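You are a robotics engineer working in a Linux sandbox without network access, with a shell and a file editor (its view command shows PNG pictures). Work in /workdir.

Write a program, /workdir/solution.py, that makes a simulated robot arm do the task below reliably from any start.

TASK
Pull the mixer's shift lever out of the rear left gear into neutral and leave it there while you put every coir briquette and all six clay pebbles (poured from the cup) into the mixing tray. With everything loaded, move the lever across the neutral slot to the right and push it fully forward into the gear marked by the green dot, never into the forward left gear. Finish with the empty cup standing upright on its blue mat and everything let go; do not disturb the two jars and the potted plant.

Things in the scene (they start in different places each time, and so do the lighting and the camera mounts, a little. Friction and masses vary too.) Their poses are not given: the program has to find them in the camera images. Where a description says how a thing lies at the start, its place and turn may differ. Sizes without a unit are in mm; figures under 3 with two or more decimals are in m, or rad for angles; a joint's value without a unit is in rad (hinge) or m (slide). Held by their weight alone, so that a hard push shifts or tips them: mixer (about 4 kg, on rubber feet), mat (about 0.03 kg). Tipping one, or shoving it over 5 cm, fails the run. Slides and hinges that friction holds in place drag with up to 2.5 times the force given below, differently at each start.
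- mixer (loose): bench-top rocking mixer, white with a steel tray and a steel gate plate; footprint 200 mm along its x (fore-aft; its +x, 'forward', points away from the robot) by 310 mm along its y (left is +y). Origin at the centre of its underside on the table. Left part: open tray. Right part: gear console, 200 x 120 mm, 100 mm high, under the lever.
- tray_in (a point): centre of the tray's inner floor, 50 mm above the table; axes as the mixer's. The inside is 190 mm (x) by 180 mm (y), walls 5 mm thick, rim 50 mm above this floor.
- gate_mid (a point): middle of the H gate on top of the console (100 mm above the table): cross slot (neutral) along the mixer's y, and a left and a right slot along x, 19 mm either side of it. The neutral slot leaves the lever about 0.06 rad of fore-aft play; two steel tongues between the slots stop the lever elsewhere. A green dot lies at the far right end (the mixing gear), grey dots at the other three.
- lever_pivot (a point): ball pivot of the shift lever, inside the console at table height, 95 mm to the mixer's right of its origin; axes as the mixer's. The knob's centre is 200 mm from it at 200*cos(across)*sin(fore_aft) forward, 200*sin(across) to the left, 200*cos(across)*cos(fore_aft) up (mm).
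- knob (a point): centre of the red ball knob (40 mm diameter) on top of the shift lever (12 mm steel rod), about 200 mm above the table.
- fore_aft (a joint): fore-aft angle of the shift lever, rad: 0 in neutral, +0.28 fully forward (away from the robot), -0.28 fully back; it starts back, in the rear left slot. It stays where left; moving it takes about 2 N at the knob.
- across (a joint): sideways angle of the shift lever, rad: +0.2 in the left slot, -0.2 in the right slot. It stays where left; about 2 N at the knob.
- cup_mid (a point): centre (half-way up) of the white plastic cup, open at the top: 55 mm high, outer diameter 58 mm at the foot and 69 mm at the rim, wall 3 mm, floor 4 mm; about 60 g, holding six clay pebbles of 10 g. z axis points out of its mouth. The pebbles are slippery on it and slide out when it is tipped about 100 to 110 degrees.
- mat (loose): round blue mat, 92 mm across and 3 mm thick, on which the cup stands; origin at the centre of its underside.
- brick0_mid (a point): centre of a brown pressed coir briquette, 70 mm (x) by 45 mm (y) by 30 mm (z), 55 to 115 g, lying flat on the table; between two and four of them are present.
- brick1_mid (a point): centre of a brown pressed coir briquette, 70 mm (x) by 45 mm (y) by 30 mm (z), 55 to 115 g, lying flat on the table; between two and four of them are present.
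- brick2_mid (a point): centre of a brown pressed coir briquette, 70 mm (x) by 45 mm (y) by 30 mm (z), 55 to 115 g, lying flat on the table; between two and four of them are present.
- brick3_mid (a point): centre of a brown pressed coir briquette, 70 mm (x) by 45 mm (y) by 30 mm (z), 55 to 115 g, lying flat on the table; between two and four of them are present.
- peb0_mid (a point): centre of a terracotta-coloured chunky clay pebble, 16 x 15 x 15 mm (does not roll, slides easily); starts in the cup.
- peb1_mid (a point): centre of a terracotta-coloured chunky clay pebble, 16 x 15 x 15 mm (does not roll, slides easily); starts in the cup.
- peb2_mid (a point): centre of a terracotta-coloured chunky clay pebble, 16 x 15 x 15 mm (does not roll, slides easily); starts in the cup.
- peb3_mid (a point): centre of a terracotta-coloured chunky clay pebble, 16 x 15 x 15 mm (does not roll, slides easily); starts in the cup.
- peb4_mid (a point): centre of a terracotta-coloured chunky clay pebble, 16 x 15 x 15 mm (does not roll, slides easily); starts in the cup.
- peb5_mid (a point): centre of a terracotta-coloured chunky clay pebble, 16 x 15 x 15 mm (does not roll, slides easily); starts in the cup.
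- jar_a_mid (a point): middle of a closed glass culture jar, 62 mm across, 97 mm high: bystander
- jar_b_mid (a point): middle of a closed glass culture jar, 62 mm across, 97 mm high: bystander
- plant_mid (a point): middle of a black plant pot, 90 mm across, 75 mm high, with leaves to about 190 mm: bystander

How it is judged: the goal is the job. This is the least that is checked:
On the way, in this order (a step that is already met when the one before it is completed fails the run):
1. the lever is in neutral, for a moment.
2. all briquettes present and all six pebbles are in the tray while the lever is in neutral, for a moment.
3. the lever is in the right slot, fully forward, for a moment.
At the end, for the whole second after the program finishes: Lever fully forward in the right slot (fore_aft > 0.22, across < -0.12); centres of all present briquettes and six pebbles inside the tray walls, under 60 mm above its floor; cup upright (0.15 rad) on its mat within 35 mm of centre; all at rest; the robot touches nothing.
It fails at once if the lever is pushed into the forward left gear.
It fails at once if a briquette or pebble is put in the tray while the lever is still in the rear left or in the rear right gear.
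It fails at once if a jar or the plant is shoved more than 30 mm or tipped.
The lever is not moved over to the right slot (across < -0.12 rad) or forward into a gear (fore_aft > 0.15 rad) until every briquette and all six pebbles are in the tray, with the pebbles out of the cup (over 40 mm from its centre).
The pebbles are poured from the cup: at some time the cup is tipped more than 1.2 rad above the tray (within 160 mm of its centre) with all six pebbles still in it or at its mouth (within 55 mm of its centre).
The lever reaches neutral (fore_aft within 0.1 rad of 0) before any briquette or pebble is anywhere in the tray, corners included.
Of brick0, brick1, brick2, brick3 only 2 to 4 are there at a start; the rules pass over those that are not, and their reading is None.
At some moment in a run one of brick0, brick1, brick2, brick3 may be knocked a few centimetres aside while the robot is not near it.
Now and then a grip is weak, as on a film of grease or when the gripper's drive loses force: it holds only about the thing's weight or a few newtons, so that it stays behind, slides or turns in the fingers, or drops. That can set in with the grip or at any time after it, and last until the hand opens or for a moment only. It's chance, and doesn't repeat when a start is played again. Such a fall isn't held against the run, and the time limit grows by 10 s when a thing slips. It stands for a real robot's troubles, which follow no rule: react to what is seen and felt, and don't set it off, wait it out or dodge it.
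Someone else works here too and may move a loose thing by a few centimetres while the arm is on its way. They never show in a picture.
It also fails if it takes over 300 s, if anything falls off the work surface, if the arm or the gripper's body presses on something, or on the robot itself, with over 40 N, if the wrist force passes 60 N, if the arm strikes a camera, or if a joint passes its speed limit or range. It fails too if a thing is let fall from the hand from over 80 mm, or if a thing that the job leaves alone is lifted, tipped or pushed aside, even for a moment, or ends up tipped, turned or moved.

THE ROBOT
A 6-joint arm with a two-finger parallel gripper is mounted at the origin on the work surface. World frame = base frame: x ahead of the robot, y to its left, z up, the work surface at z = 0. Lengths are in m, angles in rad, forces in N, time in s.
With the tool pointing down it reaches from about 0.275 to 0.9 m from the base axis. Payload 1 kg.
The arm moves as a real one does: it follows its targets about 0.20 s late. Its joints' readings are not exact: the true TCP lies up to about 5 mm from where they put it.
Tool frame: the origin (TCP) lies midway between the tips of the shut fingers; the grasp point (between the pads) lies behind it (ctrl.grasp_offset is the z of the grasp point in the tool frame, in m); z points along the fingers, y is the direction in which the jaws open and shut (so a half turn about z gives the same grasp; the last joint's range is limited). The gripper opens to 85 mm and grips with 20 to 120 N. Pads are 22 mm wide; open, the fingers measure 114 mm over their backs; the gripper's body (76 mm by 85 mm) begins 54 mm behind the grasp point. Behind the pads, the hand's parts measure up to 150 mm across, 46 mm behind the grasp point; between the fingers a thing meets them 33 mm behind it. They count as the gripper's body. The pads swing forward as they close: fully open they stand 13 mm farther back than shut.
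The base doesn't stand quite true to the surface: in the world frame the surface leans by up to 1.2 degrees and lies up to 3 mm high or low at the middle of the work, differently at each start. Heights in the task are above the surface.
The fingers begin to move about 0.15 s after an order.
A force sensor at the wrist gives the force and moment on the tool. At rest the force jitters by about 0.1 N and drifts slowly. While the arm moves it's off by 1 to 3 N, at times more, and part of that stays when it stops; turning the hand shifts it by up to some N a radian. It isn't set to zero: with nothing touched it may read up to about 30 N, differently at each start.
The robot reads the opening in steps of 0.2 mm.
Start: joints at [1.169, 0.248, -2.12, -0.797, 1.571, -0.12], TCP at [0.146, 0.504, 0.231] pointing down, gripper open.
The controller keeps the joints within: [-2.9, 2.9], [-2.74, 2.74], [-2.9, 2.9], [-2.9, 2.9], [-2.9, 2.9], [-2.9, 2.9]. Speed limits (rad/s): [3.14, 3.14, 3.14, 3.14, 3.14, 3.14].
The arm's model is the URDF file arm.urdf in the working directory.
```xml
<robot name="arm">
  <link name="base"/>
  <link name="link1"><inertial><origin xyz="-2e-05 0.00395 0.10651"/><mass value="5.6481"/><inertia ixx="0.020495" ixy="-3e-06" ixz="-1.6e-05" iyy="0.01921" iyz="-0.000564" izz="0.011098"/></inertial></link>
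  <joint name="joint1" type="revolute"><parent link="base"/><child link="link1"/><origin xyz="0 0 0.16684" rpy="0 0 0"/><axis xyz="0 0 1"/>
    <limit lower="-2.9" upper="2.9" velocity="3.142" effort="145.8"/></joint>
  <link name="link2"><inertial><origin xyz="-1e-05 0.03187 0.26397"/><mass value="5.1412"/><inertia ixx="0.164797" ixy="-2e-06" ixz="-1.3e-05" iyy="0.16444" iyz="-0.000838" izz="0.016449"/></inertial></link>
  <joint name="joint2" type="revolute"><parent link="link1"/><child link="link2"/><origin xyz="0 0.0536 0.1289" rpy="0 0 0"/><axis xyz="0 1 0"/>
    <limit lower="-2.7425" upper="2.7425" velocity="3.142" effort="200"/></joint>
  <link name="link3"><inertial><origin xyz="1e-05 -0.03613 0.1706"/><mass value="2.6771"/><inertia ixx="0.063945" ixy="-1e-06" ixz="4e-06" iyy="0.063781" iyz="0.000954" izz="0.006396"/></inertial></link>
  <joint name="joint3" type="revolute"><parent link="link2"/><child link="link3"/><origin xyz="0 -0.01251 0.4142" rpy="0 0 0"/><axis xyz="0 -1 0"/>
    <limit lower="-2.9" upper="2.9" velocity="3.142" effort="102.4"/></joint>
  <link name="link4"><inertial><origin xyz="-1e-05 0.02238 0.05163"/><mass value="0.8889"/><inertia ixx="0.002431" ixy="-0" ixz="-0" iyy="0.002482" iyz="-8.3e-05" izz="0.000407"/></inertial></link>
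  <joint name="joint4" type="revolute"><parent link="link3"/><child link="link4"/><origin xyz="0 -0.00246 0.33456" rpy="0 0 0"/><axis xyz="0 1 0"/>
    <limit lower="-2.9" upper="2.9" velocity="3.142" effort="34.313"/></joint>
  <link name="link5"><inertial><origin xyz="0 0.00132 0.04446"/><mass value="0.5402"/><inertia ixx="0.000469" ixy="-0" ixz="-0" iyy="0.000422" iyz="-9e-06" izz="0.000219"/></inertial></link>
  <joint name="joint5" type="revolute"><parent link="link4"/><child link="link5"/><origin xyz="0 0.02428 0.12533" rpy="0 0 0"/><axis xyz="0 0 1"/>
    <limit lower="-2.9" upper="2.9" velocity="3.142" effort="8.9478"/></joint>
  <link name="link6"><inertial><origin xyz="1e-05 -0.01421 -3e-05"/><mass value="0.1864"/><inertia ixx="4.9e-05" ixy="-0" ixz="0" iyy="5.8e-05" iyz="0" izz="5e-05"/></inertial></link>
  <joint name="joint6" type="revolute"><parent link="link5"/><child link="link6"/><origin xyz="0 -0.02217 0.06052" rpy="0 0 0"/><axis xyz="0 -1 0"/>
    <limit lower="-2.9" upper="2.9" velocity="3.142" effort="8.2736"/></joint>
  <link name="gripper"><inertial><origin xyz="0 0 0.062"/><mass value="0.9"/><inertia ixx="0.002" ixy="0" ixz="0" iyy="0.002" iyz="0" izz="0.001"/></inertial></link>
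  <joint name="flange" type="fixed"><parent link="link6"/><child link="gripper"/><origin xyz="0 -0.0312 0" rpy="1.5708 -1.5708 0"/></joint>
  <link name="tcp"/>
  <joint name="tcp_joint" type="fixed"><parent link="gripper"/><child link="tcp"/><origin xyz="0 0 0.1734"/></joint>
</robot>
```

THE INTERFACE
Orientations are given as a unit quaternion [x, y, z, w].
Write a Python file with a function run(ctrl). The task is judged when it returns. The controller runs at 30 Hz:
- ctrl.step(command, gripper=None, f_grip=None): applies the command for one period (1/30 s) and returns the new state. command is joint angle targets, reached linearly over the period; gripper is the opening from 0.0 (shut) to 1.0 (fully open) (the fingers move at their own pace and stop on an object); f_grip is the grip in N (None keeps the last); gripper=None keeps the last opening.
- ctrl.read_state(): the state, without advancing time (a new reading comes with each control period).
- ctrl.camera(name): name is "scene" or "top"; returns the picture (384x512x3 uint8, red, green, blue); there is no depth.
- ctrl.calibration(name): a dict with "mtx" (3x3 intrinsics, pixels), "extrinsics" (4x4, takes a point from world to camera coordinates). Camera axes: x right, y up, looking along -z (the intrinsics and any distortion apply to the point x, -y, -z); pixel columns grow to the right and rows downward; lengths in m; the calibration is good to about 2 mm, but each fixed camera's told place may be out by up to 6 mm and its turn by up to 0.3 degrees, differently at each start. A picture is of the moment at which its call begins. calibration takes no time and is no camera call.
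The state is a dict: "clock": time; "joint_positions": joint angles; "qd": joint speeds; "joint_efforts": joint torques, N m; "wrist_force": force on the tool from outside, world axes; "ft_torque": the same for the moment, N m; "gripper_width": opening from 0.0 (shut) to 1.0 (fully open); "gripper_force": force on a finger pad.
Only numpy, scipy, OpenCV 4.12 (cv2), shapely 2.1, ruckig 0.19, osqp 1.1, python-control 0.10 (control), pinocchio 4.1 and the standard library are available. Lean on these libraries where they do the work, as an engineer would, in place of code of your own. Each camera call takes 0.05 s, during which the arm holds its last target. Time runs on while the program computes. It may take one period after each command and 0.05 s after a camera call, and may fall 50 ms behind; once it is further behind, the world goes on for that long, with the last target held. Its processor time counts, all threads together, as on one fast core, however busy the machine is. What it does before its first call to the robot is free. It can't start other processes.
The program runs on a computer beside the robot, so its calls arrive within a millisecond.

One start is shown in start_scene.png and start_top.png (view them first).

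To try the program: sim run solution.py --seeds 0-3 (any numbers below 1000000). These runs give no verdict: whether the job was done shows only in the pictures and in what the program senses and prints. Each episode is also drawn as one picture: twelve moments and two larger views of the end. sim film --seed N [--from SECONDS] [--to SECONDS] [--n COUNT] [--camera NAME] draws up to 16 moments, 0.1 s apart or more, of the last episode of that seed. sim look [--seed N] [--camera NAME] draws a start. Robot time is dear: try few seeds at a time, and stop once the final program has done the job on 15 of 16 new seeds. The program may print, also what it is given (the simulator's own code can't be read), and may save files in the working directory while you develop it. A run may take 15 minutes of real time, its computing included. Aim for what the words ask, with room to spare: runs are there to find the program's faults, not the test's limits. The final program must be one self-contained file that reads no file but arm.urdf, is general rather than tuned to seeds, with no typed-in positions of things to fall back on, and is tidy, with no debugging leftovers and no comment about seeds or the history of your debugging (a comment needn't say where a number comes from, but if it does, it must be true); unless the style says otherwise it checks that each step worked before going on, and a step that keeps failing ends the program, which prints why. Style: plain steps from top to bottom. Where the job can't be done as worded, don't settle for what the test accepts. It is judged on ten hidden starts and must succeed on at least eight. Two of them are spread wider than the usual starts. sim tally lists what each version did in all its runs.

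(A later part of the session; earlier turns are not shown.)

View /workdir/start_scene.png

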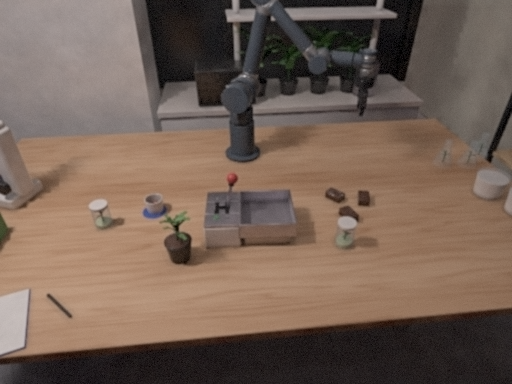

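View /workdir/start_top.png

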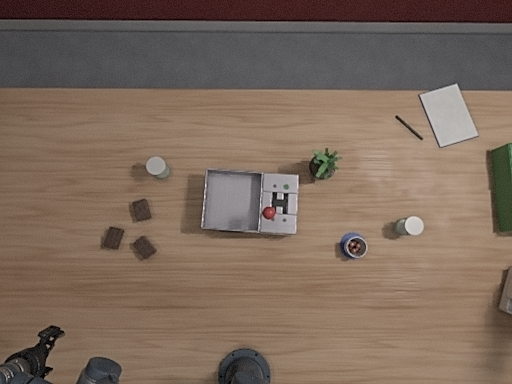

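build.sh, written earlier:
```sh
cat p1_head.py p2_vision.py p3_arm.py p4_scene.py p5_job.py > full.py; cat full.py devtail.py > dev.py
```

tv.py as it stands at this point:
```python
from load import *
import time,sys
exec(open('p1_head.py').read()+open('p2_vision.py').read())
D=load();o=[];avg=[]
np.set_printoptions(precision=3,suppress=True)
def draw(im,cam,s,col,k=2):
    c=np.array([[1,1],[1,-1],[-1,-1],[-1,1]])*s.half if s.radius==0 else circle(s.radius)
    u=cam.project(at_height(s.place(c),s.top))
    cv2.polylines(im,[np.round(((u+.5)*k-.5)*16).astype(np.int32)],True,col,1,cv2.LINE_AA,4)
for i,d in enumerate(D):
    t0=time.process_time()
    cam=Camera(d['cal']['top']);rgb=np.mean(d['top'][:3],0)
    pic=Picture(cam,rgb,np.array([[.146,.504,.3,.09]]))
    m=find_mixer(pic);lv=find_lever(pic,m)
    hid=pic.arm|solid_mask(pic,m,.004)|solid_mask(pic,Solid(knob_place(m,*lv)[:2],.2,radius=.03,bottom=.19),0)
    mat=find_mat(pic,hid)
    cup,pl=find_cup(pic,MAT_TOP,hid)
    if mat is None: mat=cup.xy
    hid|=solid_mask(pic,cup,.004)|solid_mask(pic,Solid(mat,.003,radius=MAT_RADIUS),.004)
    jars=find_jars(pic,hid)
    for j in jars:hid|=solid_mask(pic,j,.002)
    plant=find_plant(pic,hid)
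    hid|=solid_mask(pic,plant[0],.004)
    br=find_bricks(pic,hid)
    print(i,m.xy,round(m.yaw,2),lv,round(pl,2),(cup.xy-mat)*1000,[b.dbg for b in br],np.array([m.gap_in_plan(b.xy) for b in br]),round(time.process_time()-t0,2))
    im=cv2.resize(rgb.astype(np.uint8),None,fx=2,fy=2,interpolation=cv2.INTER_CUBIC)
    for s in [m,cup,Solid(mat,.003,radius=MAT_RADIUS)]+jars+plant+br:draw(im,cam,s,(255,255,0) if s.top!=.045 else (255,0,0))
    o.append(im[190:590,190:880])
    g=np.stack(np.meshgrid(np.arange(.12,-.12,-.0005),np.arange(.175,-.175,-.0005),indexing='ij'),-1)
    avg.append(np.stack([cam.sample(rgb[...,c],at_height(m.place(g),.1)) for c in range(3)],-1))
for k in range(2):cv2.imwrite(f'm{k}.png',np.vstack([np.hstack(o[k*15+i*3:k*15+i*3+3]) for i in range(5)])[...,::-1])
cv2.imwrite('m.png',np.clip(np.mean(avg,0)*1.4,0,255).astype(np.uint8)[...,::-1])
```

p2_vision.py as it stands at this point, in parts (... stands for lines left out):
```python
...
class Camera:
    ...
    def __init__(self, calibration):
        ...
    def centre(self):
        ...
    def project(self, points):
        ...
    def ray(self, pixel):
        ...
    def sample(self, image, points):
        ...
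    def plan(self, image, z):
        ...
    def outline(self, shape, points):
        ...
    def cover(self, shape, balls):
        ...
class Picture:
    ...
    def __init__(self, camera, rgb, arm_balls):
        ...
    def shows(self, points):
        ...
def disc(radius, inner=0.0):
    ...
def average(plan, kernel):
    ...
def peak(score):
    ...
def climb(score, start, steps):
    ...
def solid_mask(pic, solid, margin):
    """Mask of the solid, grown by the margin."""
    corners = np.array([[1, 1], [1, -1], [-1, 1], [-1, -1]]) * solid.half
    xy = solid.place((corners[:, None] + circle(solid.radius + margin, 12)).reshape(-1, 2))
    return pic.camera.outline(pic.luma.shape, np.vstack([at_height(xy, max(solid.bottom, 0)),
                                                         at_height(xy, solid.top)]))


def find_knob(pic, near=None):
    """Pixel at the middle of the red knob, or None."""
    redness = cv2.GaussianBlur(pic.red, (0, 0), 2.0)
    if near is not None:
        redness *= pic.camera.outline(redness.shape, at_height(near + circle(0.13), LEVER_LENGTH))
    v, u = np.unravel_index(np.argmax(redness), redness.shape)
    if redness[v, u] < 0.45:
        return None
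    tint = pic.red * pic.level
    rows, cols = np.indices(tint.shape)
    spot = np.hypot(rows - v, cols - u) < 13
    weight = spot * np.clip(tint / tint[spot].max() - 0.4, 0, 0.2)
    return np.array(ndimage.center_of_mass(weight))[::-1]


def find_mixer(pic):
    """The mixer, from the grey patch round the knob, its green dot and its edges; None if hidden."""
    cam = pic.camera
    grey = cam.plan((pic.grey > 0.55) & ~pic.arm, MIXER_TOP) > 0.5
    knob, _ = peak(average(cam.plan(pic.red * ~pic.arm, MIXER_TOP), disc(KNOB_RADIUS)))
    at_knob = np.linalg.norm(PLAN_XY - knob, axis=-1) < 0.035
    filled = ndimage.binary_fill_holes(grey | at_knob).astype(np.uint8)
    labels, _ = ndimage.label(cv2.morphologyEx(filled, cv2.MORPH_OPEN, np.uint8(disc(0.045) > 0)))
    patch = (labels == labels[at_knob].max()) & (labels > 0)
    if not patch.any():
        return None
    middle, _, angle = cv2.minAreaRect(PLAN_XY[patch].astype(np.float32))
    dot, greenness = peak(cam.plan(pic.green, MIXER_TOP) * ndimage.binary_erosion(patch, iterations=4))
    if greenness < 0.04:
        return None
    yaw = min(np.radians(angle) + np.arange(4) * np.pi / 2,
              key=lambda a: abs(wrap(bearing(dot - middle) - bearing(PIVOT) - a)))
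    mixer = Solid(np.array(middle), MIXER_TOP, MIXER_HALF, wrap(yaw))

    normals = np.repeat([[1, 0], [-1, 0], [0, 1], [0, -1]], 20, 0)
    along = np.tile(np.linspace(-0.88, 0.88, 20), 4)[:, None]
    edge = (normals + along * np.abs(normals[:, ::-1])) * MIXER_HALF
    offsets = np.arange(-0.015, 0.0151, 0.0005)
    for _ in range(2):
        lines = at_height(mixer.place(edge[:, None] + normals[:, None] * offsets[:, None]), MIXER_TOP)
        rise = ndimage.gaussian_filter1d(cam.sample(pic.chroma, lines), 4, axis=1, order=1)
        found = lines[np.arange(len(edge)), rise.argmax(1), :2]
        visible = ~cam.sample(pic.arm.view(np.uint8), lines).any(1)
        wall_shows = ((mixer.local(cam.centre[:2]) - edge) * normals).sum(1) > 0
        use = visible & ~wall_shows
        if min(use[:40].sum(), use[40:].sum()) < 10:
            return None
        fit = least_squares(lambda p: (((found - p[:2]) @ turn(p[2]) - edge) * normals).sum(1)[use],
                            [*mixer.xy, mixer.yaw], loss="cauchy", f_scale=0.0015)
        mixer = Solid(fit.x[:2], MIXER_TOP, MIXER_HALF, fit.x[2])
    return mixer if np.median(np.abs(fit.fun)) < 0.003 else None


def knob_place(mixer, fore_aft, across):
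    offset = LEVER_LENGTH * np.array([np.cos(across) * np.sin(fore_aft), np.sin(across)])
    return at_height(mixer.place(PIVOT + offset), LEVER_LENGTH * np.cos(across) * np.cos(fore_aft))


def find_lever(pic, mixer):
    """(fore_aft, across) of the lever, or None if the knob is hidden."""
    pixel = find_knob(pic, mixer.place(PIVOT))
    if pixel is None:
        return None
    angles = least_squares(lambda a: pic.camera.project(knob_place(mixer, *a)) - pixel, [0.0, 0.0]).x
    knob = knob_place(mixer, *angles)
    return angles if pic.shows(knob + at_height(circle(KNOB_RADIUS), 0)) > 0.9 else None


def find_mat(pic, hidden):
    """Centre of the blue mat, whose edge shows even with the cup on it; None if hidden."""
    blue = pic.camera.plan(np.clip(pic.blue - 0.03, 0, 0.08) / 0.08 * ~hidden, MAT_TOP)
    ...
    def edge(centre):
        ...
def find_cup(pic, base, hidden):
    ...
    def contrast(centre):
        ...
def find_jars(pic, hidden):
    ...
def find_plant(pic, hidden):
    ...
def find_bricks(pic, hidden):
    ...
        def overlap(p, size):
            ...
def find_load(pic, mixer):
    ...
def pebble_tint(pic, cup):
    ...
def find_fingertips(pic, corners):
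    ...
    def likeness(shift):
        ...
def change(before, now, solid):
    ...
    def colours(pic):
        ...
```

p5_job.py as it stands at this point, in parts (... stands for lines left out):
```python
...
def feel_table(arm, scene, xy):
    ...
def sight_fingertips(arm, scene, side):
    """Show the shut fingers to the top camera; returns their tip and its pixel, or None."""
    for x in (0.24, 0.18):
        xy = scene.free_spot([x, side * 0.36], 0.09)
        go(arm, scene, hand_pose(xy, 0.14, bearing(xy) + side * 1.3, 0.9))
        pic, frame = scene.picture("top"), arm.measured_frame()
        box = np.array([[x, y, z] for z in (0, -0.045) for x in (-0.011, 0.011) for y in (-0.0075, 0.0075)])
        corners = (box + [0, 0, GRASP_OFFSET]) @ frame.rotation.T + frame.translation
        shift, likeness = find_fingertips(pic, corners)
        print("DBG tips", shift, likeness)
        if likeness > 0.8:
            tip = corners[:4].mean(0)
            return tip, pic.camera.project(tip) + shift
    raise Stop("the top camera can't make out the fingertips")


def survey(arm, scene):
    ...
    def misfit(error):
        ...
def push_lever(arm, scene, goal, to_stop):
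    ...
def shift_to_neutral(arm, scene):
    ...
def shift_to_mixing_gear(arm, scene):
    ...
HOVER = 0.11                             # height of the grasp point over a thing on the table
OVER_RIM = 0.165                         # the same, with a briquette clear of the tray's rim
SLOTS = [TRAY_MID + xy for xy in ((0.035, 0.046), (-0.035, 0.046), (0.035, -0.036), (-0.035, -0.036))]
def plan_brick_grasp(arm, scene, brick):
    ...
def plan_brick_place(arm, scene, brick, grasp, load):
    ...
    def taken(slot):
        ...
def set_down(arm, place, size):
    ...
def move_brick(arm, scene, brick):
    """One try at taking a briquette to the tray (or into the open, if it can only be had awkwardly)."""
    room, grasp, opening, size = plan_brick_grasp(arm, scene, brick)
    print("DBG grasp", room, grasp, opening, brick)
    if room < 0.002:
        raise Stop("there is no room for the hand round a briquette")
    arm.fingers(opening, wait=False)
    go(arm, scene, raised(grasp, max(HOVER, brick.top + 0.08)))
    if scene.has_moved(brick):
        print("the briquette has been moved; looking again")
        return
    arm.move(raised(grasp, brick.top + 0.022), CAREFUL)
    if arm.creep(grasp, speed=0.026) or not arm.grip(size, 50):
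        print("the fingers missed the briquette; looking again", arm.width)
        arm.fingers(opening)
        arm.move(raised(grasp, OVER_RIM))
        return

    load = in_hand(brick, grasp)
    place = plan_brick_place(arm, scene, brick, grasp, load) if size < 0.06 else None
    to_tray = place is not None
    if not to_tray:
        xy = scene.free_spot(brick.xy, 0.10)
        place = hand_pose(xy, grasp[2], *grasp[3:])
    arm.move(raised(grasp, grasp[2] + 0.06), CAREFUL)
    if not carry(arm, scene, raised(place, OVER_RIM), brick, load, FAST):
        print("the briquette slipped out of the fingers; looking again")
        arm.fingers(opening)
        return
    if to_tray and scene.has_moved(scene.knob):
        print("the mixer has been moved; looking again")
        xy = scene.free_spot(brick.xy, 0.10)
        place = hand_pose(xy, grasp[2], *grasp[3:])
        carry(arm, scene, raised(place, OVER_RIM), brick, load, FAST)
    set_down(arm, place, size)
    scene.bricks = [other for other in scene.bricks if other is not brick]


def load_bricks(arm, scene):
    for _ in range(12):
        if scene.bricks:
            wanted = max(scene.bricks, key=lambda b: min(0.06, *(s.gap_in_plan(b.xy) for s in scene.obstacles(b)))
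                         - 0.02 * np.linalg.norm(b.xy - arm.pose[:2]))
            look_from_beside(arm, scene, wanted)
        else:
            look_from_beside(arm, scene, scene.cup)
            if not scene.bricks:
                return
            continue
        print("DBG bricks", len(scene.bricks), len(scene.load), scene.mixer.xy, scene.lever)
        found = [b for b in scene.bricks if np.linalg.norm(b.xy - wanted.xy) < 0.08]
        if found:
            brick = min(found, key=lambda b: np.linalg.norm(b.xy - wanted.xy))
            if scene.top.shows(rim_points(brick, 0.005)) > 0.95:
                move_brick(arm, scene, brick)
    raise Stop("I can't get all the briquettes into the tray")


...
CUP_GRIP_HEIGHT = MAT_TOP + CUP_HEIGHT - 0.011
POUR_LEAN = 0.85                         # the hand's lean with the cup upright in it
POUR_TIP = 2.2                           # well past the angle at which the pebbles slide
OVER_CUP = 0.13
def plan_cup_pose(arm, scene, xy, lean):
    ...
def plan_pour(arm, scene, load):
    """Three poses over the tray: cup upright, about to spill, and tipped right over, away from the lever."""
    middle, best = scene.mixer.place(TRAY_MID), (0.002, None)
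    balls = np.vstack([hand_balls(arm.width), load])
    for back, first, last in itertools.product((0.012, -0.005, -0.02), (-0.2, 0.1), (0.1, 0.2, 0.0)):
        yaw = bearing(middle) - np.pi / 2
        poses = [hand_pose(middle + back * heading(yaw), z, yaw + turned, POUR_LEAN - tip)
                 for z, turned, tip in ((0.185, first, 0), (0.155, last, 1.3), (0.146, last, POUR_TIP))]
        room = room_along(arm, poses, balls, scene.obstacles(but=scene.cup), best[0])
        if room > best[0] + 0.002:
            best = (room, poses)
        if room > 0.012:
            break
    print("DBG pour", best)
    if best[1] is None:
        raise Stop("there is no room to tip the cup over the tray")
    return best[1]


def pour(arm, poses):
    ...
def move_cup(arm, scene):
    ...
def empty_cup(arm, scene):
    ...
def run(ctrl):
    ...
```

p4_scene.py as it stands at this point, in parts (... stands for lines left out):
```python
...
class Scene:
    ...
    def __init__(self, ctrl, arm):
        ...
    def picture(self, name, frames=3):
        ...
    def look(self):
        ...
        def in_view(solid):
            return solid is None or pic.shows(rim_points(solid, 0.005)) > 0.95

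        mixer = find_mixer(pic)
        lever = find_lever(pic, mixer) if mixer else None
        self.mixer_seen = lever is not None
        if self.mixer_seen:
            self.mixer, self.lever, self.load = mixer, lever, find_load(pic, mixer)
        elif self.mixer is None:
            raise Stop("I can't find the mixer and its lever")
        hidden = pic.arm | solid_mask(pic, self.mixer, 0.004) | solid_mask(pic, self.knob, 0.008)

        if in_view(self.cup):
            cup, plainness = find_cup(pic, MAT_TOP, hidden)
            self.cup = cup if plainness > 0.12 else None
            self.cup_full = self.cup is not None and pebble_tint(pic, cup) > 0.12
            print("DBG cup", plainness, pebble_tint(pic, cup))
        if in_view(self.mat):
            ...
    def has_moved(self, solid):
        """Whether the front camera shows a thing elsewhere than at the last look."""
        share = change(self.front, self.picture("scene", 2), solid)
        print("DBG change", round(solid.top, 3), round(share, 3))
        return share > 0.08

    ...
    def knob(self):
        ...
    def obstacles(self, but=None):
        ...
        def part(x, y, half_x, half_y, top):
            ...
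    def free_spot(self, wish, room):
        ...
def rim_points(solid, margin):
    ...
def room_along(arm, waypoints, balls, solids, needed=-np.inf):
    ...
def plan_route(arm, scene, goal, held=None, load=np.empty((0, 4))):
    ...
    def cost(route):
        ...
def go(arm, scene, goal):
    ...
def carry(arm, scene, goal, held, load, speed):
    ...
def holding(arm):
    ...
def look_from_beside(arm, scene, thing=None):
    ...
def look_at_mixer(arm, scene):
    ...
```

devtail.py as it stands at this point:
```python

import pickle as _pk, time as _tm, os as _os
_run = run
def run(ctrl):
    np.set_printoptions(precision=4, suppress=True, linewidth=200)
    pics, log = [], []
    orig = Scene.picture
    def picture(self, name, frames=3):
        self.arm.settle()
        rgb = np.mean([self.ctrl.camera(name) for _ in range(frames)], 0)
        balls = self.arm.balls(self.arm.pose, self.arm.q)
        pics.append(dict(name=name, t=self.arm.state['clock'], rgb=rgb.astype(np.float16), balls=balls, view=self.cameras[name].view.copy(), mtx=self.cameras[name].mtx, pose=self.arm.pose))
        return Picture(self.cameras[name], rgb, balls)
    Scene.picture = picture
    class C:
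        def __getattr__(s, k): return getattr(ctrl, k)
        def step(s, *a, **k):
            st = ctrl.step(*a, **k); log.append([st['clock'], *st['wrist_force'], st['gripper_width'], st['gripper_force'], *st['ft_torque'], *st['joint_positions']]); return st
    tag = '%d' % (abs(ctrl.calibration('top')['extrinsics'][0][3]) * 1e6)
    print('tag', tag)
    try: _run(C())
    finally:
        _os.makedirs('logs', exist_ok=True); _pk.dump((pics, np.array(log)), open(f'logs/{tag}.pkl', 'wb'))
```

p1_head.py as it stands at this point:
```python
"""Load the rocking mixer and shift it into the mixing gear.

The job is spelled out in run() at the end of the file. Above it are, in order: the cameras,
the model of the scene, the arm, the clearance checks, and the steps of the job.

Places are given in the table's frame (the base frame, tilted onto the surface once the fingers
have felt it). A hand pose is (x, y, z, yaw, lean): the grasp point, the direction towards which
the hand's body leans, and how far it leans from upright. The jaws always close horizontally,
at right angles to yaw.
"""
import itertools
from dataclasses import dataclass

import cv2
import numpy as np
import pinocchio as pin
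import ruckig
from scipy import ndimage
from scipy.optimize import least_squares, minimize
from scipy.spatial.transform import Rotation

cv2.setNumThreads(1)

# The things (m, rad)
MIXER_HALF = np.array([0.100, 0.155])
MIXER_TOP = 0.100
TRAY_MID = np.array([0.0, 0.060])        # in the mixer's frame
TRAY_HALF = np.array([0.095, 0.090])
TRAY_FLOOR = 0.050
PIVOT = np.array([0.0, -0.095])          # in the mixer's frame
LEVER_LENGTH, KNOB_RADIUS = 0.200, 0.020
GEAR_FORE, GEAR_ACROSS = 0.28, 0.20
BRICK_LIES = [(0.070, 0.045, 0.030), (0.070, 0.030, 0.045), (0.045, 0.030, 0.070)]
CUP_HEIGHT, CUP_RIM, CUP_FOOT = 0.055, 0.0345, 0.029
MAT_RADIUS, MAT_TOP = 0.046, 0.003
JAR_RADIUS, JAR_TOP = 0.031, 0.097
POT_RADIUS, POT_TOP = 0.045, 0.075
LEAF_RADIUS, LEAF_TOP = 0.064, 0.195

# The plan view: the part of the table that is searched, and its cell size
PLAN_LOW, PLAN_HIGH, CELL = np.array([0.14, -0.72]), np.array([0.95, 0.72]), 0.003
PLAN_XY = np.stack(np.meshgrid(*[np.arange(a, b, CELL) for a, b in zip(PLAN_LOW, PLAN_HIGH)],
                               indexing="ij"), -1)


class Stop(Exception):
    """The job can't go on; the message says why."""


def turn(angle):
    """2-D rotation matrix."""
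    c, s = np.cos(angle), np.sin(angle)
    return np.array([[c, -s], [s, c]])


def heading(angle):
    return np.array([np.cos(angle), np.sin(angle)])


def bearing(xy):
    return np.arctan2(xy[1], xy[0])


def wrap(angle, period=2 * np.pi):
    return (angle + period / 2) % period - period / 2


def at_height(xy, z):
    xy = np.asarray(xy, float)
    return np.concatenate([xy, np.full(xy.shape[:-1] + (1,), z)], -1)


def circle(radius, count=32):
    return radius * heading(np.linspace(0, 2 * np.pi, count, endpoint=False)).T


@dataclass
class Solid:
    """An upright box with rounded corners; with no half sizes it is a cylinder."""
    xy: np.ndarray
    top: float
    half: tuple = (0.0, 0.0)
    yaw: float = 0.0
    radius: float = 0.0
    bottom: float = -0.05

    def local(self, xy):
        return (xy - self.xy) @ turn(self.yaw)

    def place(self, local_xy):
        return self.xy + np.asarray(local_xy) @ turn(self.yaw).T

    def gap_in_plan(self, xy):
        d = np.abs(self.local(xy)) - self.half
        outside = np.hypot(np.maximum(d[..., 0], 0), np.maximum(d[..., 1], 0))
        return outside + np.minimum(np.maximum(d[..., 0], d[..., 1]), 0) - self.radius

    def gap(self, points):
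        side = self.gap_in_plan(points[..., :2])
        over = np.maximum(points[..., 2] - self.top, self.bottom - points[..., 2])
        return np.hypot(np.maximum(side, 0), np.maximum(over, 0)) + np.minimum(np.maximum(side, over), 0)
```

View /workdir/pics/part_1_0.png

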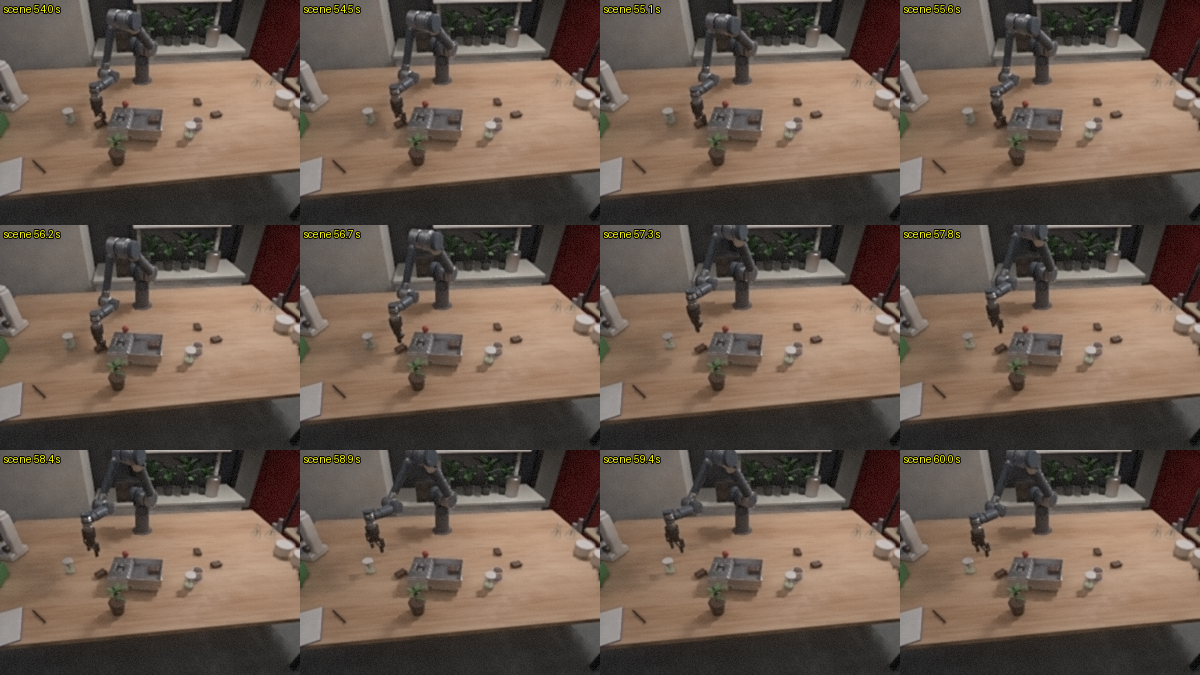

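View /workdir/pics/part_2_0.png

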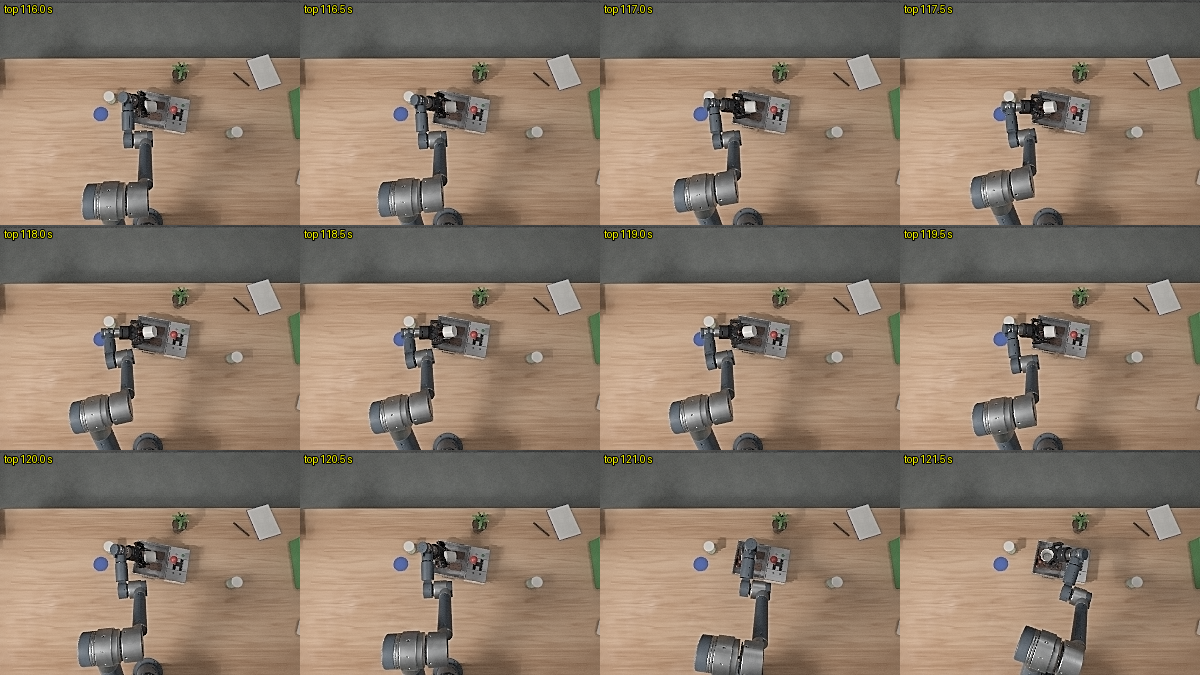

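```bash
cd /workdir; python - <<'E'
s=open('p2_vision.py').read()
a=s.index("def find_mixer(");b=s.index("def knob_place")
s=s[:a]+'''def find_mixer(pic):
    """The mixer, from its green dot, its dark gate and its outer edges; None unless all three agree."""
    cam = pic.camera
    on_steel = average(cam.plan(pic.grey * ~pic.arm, MIXER_TOP), disc(0.03, 0.012)) > 0.8
    green = cam.plan(pic.green, MIXER_TOP)
    spots = (average(green, disc(0.007)) - average(green, disc(0.022, 0.016))) * on_steel
    for _ in range(3):
        dot, _ = peak(spots)
        spots[np.linalg.norm(PLAN_XY - dot, axis=-1) < 0.03] = 0
        mixer = fit_mixer(pic, dot)
        if mixer:
            return mixer
    return None


def fit_mixer(pic, dot):
    cam = pic.camera
    normals = np.repeat([[1, 0], [-1, 0], [0, 1], [0, -1]], 20, 0)
    along = np.tile(np.linspace(-0.88, 0.88, 20), 4)[:, None]
    edge = (normals + along * np.abs(normals[:, ::-1])) * MIXER_HALF

    def on_top(mixer, image, xy):
        return cam.sample(image, at_height(mixer.place(xy), MIXER_TOP))

    def step_to_wood(mixer):
        return np.mean(on_top(mixer, pic.grey, edge - 0.008 * normals) - on_top(mixer, pic.grey, edge + 0.008 * normals))

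    mixer = max((Solid(dot - turn(yaw) @ GREEN_DOT, MIXER_TOP, MIXER_HALF, yaw) for yaw in np.arange(-1.2, 1.2, 0.02)),
                key=step_to_wood)
    offsets = np.arange(-0.012, 0.0121, 0.0005)
    for _ in range(2):
        lines = edge[:, None] + normals[:, None] * offsets[:, None]
        rise = ndimage.gaussian_filter1d(on_top(mixer, pic.chroma, lines), 4, axis=1, order=1)
        found = mixer.place(lines[np.arange(len(edge)), rise.argmax(1)])
        wall_shows = ((mixer.local(cam.centre[:2]) - edge) * normals).sum(1) > 0
        use = ~on_top(mixer, pic.arm.view(np.uint8), lines).any(1) & ~wall_shows
        if min(use[:40].sum(), use[40:].sum()) < 10:
            return None
        fit = least_squares(lambda p: (((found - p[:2]) @ turn(p[2]) - edge) * normals).sum(1)[use],
                            [*mixer.xy, mixer.yaw], loss="cauchy", f_scale=0.0015)
        mixer = Solid(fit.x[:2], MIXER_TOP, MIXER_HALF, fit.x[2])

    gate = PIVOT + [[0, y] for y in (-0.019, -0.01, 0, 0.01, 0.019)]
    plate = PIVOT + [[x, y] for x in (-0.08, 0.0, 0.08) for y in (-0.045, 0.045)]
    gate_is_dark = on_top(mixer, pic.luma, gate).min() < 0.7 * np.median(on_top(mixer, pic.luma, plate))
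    dot_fits = np.linalg.norm(mixer.place(GREEN_DOT) - dot) < 0.006
    print("DBG mixer", mixer.local(dot), np.percentile(np.abs(fit.fun), 70), gate_is_dark) if not (gate_is_dark and dot_fits) else 0
    return mixer if gate_is_dark and dot_fits and np.percentile(np.abs(fit.fun), 70) < 0.003 else None


'''+s[b:]
s=s.replace("""    return angles if pic.shows(knob + at_height(circle(KNOB_RADIUS), 0)) > 0.9 else None""",
"""    in_gate = np.all(np.abs(angles) < np.array([GEAR_FORE, GEAR_ACROSS]) + 0.05)
    return angles if in_gate and pic.shows(knob + at_height(circle(KNOB_RADIUS), 0)) > 0.9 else None""")
a=s.index("def find_knob(");b=s.index("    v, u = np.unravel")
s=s[:a]+'''def find_knob(pic, mixer):
    """Pixel at the middle of the red knob, or None."""
    reach = [knob_place(mixer, a * GEAR_FORE, b * GEAR_ACROSS) for a in (-1.1, 1.1) for b in (-1.1, 1.1)]
    redness = cv2.GaussianBlur(pic.red, (0, 0), 2.0) * pic.camera.outline(pic.red.shape, np.array(reach))
'''+s[b:]
s=s.replace("find_knob(pic, mixer.place(PIVOT))","find_knob(pic, mixer)").replace("cols - u) < 13","cols - u) < 11")
open('p2_vision.py','w').write(s)
s=open('p5_job.py').read()
a=s.index("    for back, first, last in");b=s.index("        room = room_along(arm, poses")
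s=s[:a]+'''    yaw = bearing(middle) - np.pi / 2
    for back, first, last in itertools.product((0.022, 0.012, 0.0), (-0.2, 0.1), (0.1, 0.2, 0.0)):
        poses = [hand_pose(middle + shift * heading(yaw), z, yaw + turned, POUR_LEAN - tip)
                 for shift, z, turned, tip in ((-0.025, 0.18, first, 0), (back, 0.155, last, 1.4),
                                               (back, 0.146, last, POUR_TIP))]
'''+s[b:]
s=s.replace("""print("DBG tips", shift, likeness)""","""ax = np.diff(pic.camera.project(np.array([corners[4:].mean(0), corners[:4].mean(0)])), axis=0)[0]; ax /= np.linalg.norm(ax); print("DBG tips", shift, round(shift @ ax, 2), likeness)""")
open('p5_job.py','w').write(s)
s=open('p4_scene.py').read()
s=s.replace("""            print("DBG cup", plainness, pebble_tint(pic, cup))
""","""            if plainness < 0.2 or 0.07 < pebble_tint(pic, cup) < 0.3: print("DBG cup", plainness, pebble_tint(pic, cup))
""").replace("""        print("DBG change", round(solid.top, 3), round(share, 3))""","""        if share > 0.02: print("DBG change", round(solid.top, 3), round(share, 3))""")
open('p4_scene.py','w').write(s)
s=open('devtail.py').read()
s=s.replace("rgb.astype(np.float16)","np.round(rgb).astype(np.uint8)").replace("_pk.dump((pics,","_pk.dump((pics[:100],")
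s=s.replace("_run = run","""_run = run
_print = print
_now = [0]
def print(*a): _print('%.1f' % _now[0], *[round(float(x), 4) if isinstance(x, (float, np.floating)) else x for x in a])""").replace("st = ctrl.step(*a, **k);","st = ctrl.step(*a, **k); _now[0] = st['clock'];")
open('devtail.py','w').write(s)
E
sed -i 's/^LEVER_LENGTH, KNOB/GREEN_DOT = np.array([0.055, -0.114])   # in the mixer'"'"'s frame, measured in the pictures\n&/' p1_head.py
sed -i 's/print("DBG grasp", room, grasp, opening, brick)/print("DBG grasp", room, grasp, opening, brick.top)/; s/print("DBG pour", best)/print("DBG pour", best[0], best[1] and best[1][2][:2] - middle)/; s/print("DBG bricks", len(scene.bricks)/print("DBG bricks", np.array([b.xy for b in scene.bricks]).round(3).tolist()/' p5_job.py
sed -i 's/\[b.dbg for b in br\]/len(br)/' tv.py; python tv.py; sh build.sh; python mock.py | grep -c STOP; rm logs/*
```

```text
0 [0.527 0.087] 0.17 [-0.221  0.198] 0.22 [ 1.521 -2.907] 3 [0.269 0.109 0.187] 0.4
1 [ 0.63  -0.081] -0.2 [-0.257  0.174] 0.29 [8.798 9.207] 4 [0.37  0.083 0.106 0.329] 0.65
2 [0.603 0.015] -0.17 [-0.245  0.183] 0.27 [-1.343  3.061] 3 [0.104 0.264 0.233] 0.66
3 [ 0.554 -0.009] 0.02 [-0.239  0.197] 0.3 [-8.174  4.192] 4 [0.176 0.191 0.328 0.184] 0.63
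4 [0.584 0.014] -0.18 [-0.219  0.176] 0.3 [0.763 9.269] 4 [0.167 0.255 0.243 0.145] 0.63
5 [0.584 0.028] -0.1 [-0.253  0.188] 0.3 [7.039 6.149] 2 [0.206 0.266] 0.52
6 [ 0.617 -0.029] -0.05 [-0.246  0.191] 0.28 [-1.245  0.455] 4 [0.231 0.157 0.161 0.12 ] 0.65
7 [0.522 0.041] 0.11 [-0.224  0.177] 0.27 [-1.81   0.854] 2 [0.176 0.227] 0.33
8 [ 0.608 -0.02 ] 0.1 [-0.263  0.187] 0.3 [2.658 0.708] 2 [0.114 0.165] 0.36
9 [0.544 0.067] -0.11 [-0.262  0.184] 0.3 [-1.742  6.203] 3 [0.152 0.086 0.292] 0.43
10 [ 0.571 -0.078] -0.15 [-0.24   0.183] 0.29 [-3.104 -0.248] 3 [0.129 0.158 0.331] 0.6
11 [ 0.478 -0.01 ] -0.19 [-0.23  0.17] 0.29 [-4.785  5.821] 3 [0.17  0.312 0.168] 0.57
12 [0.539 0.013] -0.14 [-0.27   0.173] 0.3 [ 6.823 -3.051] 4 [0.296 0.134 0.161 0.189] 0.63
13 [0.589 0.089] -0.1 [-0.251  0.19 ] 0.3 [0.758 3.821] 3 [0.139 0.131 0.308] 0.38
14 [ 0.554 -0.008] 0.14 [-0.262  0.173] 0.3 [ 7.568 -4.415] 3 [0.152 0.114 0.174] 0.57
15 [0.511 0.011] -0.07 [-0.229  0.179] 0.29 [ 4.568 -0.936] 2 [0.192 0.119] 0.42
16 [0.567 0.054] -0.19 [-0.237  0.177] 0.3 [-0.582 -2.936] 2 [0.161 0.149] 0.56
17 [ 0.582 -0.022] -0.06 [-0.268  0.175] 0.29 [-2.724 -6.745] 3 [0.131 0.105 0.324] 0.61
18 [ 0.499 -0.029] -0.18 [-0.261  0.178] 0.26 [-3.443  1.241] 3 [0.175 0.123 0.277] 0.39
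DBG mixer [ 0.054 -0.128] 0.009916973742344192 False
19 [0.532 0.029] 0.01 [-0.261  0.175] 0.29 [-4.184  7.067] 2 [0.237 0.262] 0.62
20 [0.519 0.083] -0.18 [-0.232  0.178] 0.3 [-0.839  9.972] 4 [0.256 0.224 0.117 0.063] 0.63
21 [0.56  0.062] -0.17 [-0.228  0.187] 0.3 [ 2.827 -0.306] 4 [0.221 0.18  0.179 0.251] 0.43
22 [ 0.578 -0.077] 0.05 [-0.231  0.189] 0.29 [6.735 1.521] 2 [0.076 0.387] 0.38
23 [0.531 0.071] -0.16 [-0.216  0.181] 0.29 [1.68  4.995] 2 [0.193 0.098] 0.51
24 [ 0.561 -0.049] -0.06 [-0.206  0.191] 0.29 [ 1.462 -3.326] 4 [0.204 0.317 0.257 0.183] 0.52
25 [ 0.496 -0.051] -0.01 [-0.256  0.184] 0.3 [0. 0.] 4 [0.268 0.144 0.125 0.367] 0.48
26 [ 0.573 -0.009] 0.07 [-0.262  0.179] 0.25 [-4.377 -0.02 ] 2 [0.29  0.191] 0.43
27 [0.52  0.035] -0.08 [-0.268  0.18 ] 0.3 [5.442 8.208] 3 [0.126 0.246 0.164] 0.4
28 [ 0.531 -0.011] -0.19 [-0.25   0.182] 0.3 [-4.04   9.117] 3 [0.243 0.283 0.167] 0.57
29 [ 0.509 -0.015] -0.09 [-0.253  0.205] 0.29 [3.093 1.693] 2 [0.15  0.189] 0.54
0
```

```bash
cd /workdir; sim run dev.py --seeds 1-4
```

```text
seed 1: ran (131.88 s, 0.82 s of it while the program computed)
  peaks (forces smoothed over 0.04 s; joint_speed as a share of its limit): {'wrist_N': 27.45, 'joint_speed': 0.5}; upsets: ['brick2 knocked at 44.2 s']
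  printed:
    0.0 tag 28617
    11.2 DBG tips [-4.208   3.1806] -5.26 0.973
    19.0 DBG tips [-2.6957  1.6296] 1.32 0.9617
    19.0 DBG table [[ 0.5001  0.5701  0.0011]
     [ 0.23    0.36    0.0051]
     [ 0.245  -0.3601  0.0057]] -0.0142 -0.001 0.0088
    19.2 DBG t 19.1667
    21.3 DBG lever [-0.2269  0.2023]
    29.0 DBG push False [-4.3547 -0.6598  4.5591]
    30.3 DBG push end False [-3.9695 -1.587   4.2183] -0.0001
    33.4 DBG lever [-0.0101  0.2035]
    33.4 DBG t 33.4
    35.0 DBG bricks [[0.611, 0.353], [0.518, 0.418], [0.54, -0.352]] 0 [0.531  0.0756] [-0.0102  0.2026]
    35.0 DBG grasp 0.0356 [ 0.5405 -0.3517  0.026  -0.8448  0.    ] 0.079 0.03
    46.4 DBG set True 0.0015 0.0437
    49.6 DBG bricks [[0.611, 0.353]] 352 [0.5307 0.0752] [-0.005   0.2016]
    49.6 DBG grasp 0.0344 [ 0.6106  0.3531  0.026  -0.1953  0.    ] 0.079 0.03
    60.3 DBG set True 0.0017 0.0437
    63.5 DBG cup 0.1613 0.4838
    65.0 DBG bricks [[0.481, 0.479]] 704 [0.5309 0.0759] [-0.0091  0.2   ]
    65.0 DBG grasp 0.0553 [ 0.481   0.4788  0.026  -0.2963  0.    ] 0.079 0.03
    76.0 DBG set False -0.005 0.0443
    79.0 DBG cup 0.1615 0.4981
    79.0 DBG t 79.05
    79.0 DBG cup off [ 0.0013 -0.0015] 1118
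    79.0 DBG cup pose (np.float64(0.03299225615268395), array([ 0.3854,  0.3543,  0.047 , -0.6566,  0.85  ]))
    84.3 DBG cup width 0.065
    84.3 DBG pour 0.0115 [ 0.0055 -0.0213]
    94.4 DBG cup width 0.0649
    95.2 DBG cup pose (np.float64(0.03389287317838235), array([ 0.3846,  0.3565,  0.047 , -0.6525,  0.85  ]))
    99.8 DBG cup set True 0.0016
    102.9 DBG cup off [-0.0011  0.0004] 1379
    102.9 DBG t 102.9333
    102.9 DBG lever [-0.0102  0.2008]
    112.2 DBG push False [-1.8727  2.1522  0.8369]
    114.2 DBG push end False [-1.1308  2.7306 -2.8298] -0.0003
    116.7 DBG mixer [ 0.0607 -0.1281] 0.0091 False
    116.7 DBG lever [-0.007 -0.191]
    124.6 DBG push False [-3.0935 -0.8593  2.9968]
    126.5 DBG push end False [-4.3156 -0.3283  0.9342] -0.0003
    129.6 DBG mixer [ 0.0645 -0.1298] 0.0101 False
    129.6 DBG mixer [ 0.051  -0.1061] 0.0014 True
    129.6 DBG mixer [ 0.0394 -0.1168] 0.007 False
    130.0 DBG mixer [ 0.0706 -0.1151] 0.0096 False
    130.0 DBG mixer [ 0.0509 -0.1062] 0.0013 True
    130.0 DBG mixer [ 0.0537 -0.1096] 0.0105 False
    130.4 DBG mixer [ 0.0578 -0.1202] 0.0096 False
    130.4 DBG mixer [ 0.0509 -0.1062] 0.0013 True
    130.4 DBG mixer [ 0.0487 -0.1201] 0.008 False
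    130.4 stopped: I can't see the mixer and its lever any more
seed 2: ran (136.02 s, 0.68 s of it while the program computed)
  peaks (forces smoothed over 0.04 s; joint_speed as a share of its limit): {'wrist_N': 24.09, 'joint_speed': 0.5}; upsets: ['brick0 was moved 19 mm at 1.7 s', 'brick2 knocked at 62.2 s']
  printed:
    0.0 tag 23369
    11.1 DBG tips [-1.9342 -0.2884] -1.41 0.9616
    19.5 DBG tips [-0.0524 -1.7649] 1.11 0.968
    19.5 DBG table [[ 0.62    0.42    0.0053]
     [ 0.2451  0.3601  0.0025]
     [ 0.245  -0.3601 -0.0075]] 0.0053 0.0138 -0.0038
    19.7 DBG t 19.675
    21.9 DBG lever [-0.239   0.1936]
    29.7 DBG push False [-2.9814  0.9517  3.3521]
    31.0 DBG push end False [-2.7586  0.5546  2.6698] -0.0002
    34.2 DBG lever [0.0044 0.1943]
    34.2 DBG t 34.1917
    36.2 DBG bricks [[0.588, 0.268], [0.417, -0.382], [0.456, 0.399]] 0 [0.5991 0.0126] [0.0041 0.1948]
    36.2 DBG grasp 0.057 [ 0.4172 -0.3816  0.026   0.4054  0.    ] 0.079 0.03
    47.8 DBG set True 0.0014 0.0437
    50.5 DBG bricks [[0.456, 0.399], [0.588, 0.268]] 358 [0.5991 0.0128] [0.0038 0.1932]
    50.5 DBG grasp 0.0223 [0.5882 0.2685 0.026  1.6365 0.    ] 0.079 0.03
    60.6 DBG set True 0.0014 0.0437
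    63.4 DBG bricks [[0.456, 0.399]] 712 [0.5992 0.0127] [0.0036 0.1942]
    63.4 DBG grasp 0.1621 [0.4565 0.3992 0.026  2.2315 0.    ] 0.079 0.03
    71.4 DBG change 0.216 0.023
    74.2 DBG set True 0.0013 0.0438
    78.1 DBG t 78.0833
    78.1 DBG cup off [-0.0015  0.0036] 1072
    78.1 DBG cup pose (np.float64(0.019291716159923925), array([ 0.6157, -0.2934,  0.047 , -2.6448,  0.85  ]))
    85.1 DBG cup width 0.0652
    85.1 DBG pour 0.0186 [ 0.0026 -0.0218]
    96.4 DBG cup width 0.065
    97.2 DBG cup pose (np.float64(0.01955375297478242), array([ 0.6173, -0.2976,  0.047 , -2.6493,  0.85  ]))
    103.2 DBG cup set True 0.0016
    108.1 DBG mixer [ 0.0684 -0.1162] 0.0069 False
    108.1 DBG cup off [0.0016 0.0011] 1337
    108.1 DBG t 108.0833
    108.1 DBG lever [0.004  0.1939]
    117.1 DBG push False [ 1.9083  1.2634 -0.6297]
    119.0 DBG push end False [-0.27   1.811 -1.972] -0.0001
    121.6 DBG lever [ 0.0068 -0.2021]
    129.4 DBG push False [-2.3447 -0.7593  1.944 ]
    131.4 DBG push end False [-5.1572 -0.5623  1.4931] -0.0004
    134.6 DBG lever [ 0.3121 -0.2014]
    134.6 done
seed 3: ran (154.55 s, 0.98 s of it while the program computed)
  peaks (forces smoothed over 0.04 s; joint_speed as a share of its limit): {'wrist_N': 28.37, 'joint_speed': 0.5}; upsets: ['brick0 was moved 25 mm at 1.0 s', 'brick3 knocked at 41.7 s']
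  printed:
    0.0 tag 114
    11.5 DBG tips [-0.5751  1.7294] -1.45 0.9593
    20.1 DBG tips [1.6292 0.0793] -1.35 0.9672
    20.1 DBG table [[ 0.3801  0.495  -0.0042]
     [ 0.2301  0.36   -0.0086]
     [ 0.245  -0.36   -0.0122]] 0.0238 0.0056 -0.016
    20.2 DBG t 20.2417
    22.5 DBG lever [-0.2222  0.2009]
    30.0 DBG push False [-2.2432  0.1744  2.7165]
    31.3 DBG push end False [-2.0448 -0.1064  1.9983] -0.0002
    34.4 DBG lever [0.0105 0.2031]
    34.4 DBG t 34.4333
    35.9 DBG bricks [[0.436, -0.34], [0.557, -0.348], [0.371, 0.344], [0.506, 0.472]] 0 [ 0.5572 -0.0082] [0.0102 0.2022]
    35.9 DBG grasp 0.0554 [ 0.557  -0.3481  0.026   0.0093  0.    ] 0.079 0.03
    47.8 DBG set True 0.0016 0.0437
    51.0 DBG bricks [[0.416, -0.27], [0.507, 0.472], [0.371, 0.344]] 348 [ 0.5572 -0.0082] [0.0097 0.2022]
    51.0 DBG grasp 0.0846 [0.3715 0.3439 0.026  2.2702 0.    ] 0.079 0.03
    62.0 DBG set True 0.0053 0.0435
    65.0 DBG bricks [[0.415, -0.27], [0.506, 0.472]] 670 [ 0.5571 -0.0081] [0.0103 0.202 ]
    65.0 DBG grasp 0.0673 [0.5063 0.472  0.026  1.1955 0.    ] 0.079 0.03
    75.9 DBG set True 0.001 0.0437
    79.8 DBG bricks [[0.415, -0.27]] 1034 [ 0.5572 -0.008 ] [0.0101 0.2015]
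    79.8 DBG grasp 0.0348 [ 0.4152 -0.2698  0.026  -0.6021  0.    ] 0.079 0.03
    90.9 DBG set True 0.0012 0.0437
    94.0 DBG t 93.9833
    94.0 DBG cup off [-0.0068  0.0038] 1376
    94.0 DBG cup pose (np.float64(0.023163696019578805), array([0.5958, 0.335 , 0.047 , 1.3122, 0.85  ]))
    99.1 DBG cup width 0.0668
    99.1 DBG pour 0.0122 [ 0.002  -0.0219]
    112.6 DBG cup width 0.0668
    113.4 DBG cup pose (np.float64(0.02692508271210035), array([0.6027, 0.33  , 0.047 , 1.5009, 0.85  ]))
    122.2 DBG cup set True 0.002
    125.3 DBG cup off [-0.0005 -0.0032] 1750
    125.3 DBG t 125.2583
    125.3 DBG lever [0.0101 0.1999]
    134.6 DBG push False [ 2.1687  2.2345 -0.1905]
    136.5 DBG push end False [-0.1865  2.7368 -2.443 ] -0.0001
    139.0 DBG lever [ 0.0128 -0.2002]
    147.1 DBG push False [-0.4624 -0.8819  0.308 ]
    149.1 DBG push end False [-1.8232 -0.893   0.0692] -0.0004
    152.1 DBG mixer [ 0.0546 -0.1071] 0.0011 True
    152.1 DBG mixer [ 0.0422 -0.1125] 0.0089 True
    152.1 DBG mixer [ 0.0737 -0.1097] 0.0088 False
    152.6 DBG mixer [ 0.0545 -0.107 ] 0.0012 True
    152.6 DBG mixer [ 0.0546 -0.1096] 0.0091 False
    152.6 DBG mixer [ 0.075  -0.1086] 0.0073 False
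    153.0 DBG mixer [ 0.0546 -0.1071] 0.0012 True
    153.0 DBG mixer [ 0.0468 -0.1183] 0.0097 True
    153.0 DBG mixer [ 0.0743 -0.1149] 0.0083 False
    153.0 stopped: I can't see the mixer and its lever any more
seed 4: ran (149.04 s, 0.91 s of it while the program computed)
  peaks (forces smoothed over 0.04 s; joint_speed as a share of its limit): {'wrist_N': 31.89, 'joint_speed': 0.51}
  printed:
    0.0 tag 51790
    11.0 DBG tips [-1.473   2.0834] -2.33 0.9639
    18.6 DBG tips [-0.3726  1.8511] -0.96 0.959
    18.6 DBG table [[ 0.5009  0.5711  0.0022]
     [ 0.2451  0.3601  0.0053]
     [ 0.245  -0.3601  0.0079]] -0.0093 -0.0036 0.0089
    18.8 DBG t 18.825
    21.0 DBG lever [-0.216  0.175]
    28.5 DBG push False [-2.0276  0.2222  1.911 ]
    29.8 DBG push end False [-1.9581  0.3352  1.651 ] -0.0001
    33.5 DBG lever [-0.0152  0.1796]
    33.5 DBG t 33.5
    35.4 DBG bricks [[0.524, 0.434], [0.451, -0.366], [0.566, 0.341], [0.443, 0.306]] 0 [0.5871 0.0114] [-0.0156  0.1762]
    35.4 DBG grasp 0.0364 [0.4435 0.3057 0.026  2.1248 0.    ] 0.079 0.03
    46.1 DBG set True 0.0014 0.0437
    48.9 DBG bricks [[0.524, 0.434], [0.566, 0.342], [0.451, -0.365]] 361 [0.5871 0.0117] [-0.0157  0.1747]
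    48.9 DBG grasp 0.036 [ 0.5658  0.3416  0.026  -0.313   0.    ] 0.079 0.03
    59.3 DBG set True 0.0017 0.0437
    62.6 DBG bricks [[0.452, -0.365], [0.523, 0.434]] 770 [0.5872 0.0117] [-0.0161  0.1746]
    62.6 DBG grasp 0.1246 [0.5229 0.4339 0.026  0.3927 0.    ] 0.079 0.03
    73.0 DBG set True 0.0013 0.0437
    76.8 DBG cup 0.1883 0.564
    76.8 DBG bricks [[0.45, -0.365]] 1150 [0.587  0.0118] [-0.0114  0.1772]
    76.8 DBG grasp 0.0641 [ 0.4502 -0.3654  0.026  -0.175   0.    ] 0.079 0.03
    88.6 DBG set True 0.0016 0.0442
    93.5 DBG t 93.525
    93.5 DBG cup off [-0.0017  0.0095] 1540
    93.5 DBG cup pose (np.float64(0.049717024406920114), array([ 0.5752, -0.2926,  0.047 , -1.8705,  0.85  ]))
    98.7 DBG cup width 0.0654
    98.7 DBG pour 0.012 [ 0.0026 -0.0218]
    111.4 DBG cup width 0.0652
    112.2 DBG cup pose (np.float64(0.0451920668739503), array([ 0.577 , -0.3016,  0.047 , -1.8816,  0.85  ]))
    118.1 DBG cup set True 0.0016
    121.3 DBG cup off [-0.0024 -0.0003] 1796
    121.3 DBG t 121.2583
    121.3 DBG lever [-0.0121  0.1763]
    130.0 DBG push False [0.2811 1.3832 0.5655]
    132.0 DBG push end False [-0.3228  1.6448 -1.4877] -0.0001
    134.5 DBG lever [-0.0077 -0.2096]
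    142.5 DBG push False [-1.48   -0.7427  0.8499]
    144.5 DBG push end False [-1.9204 -1.2192 -0.9814] -0.0002
    147.6 DBG lever [ 0.2953 -0.2102]
    147.6 done
seed 1 drawn, picture: /workdir/pics/film_36_1.png
seed 2 drawn, picture: /workdir/pics/film_36_2.png
seed 3 drawn, picture: /workdir/pics/film_36_3.png
seed 4 drawn, picture: /workdir/pics/film_36_4.png
4 run
```

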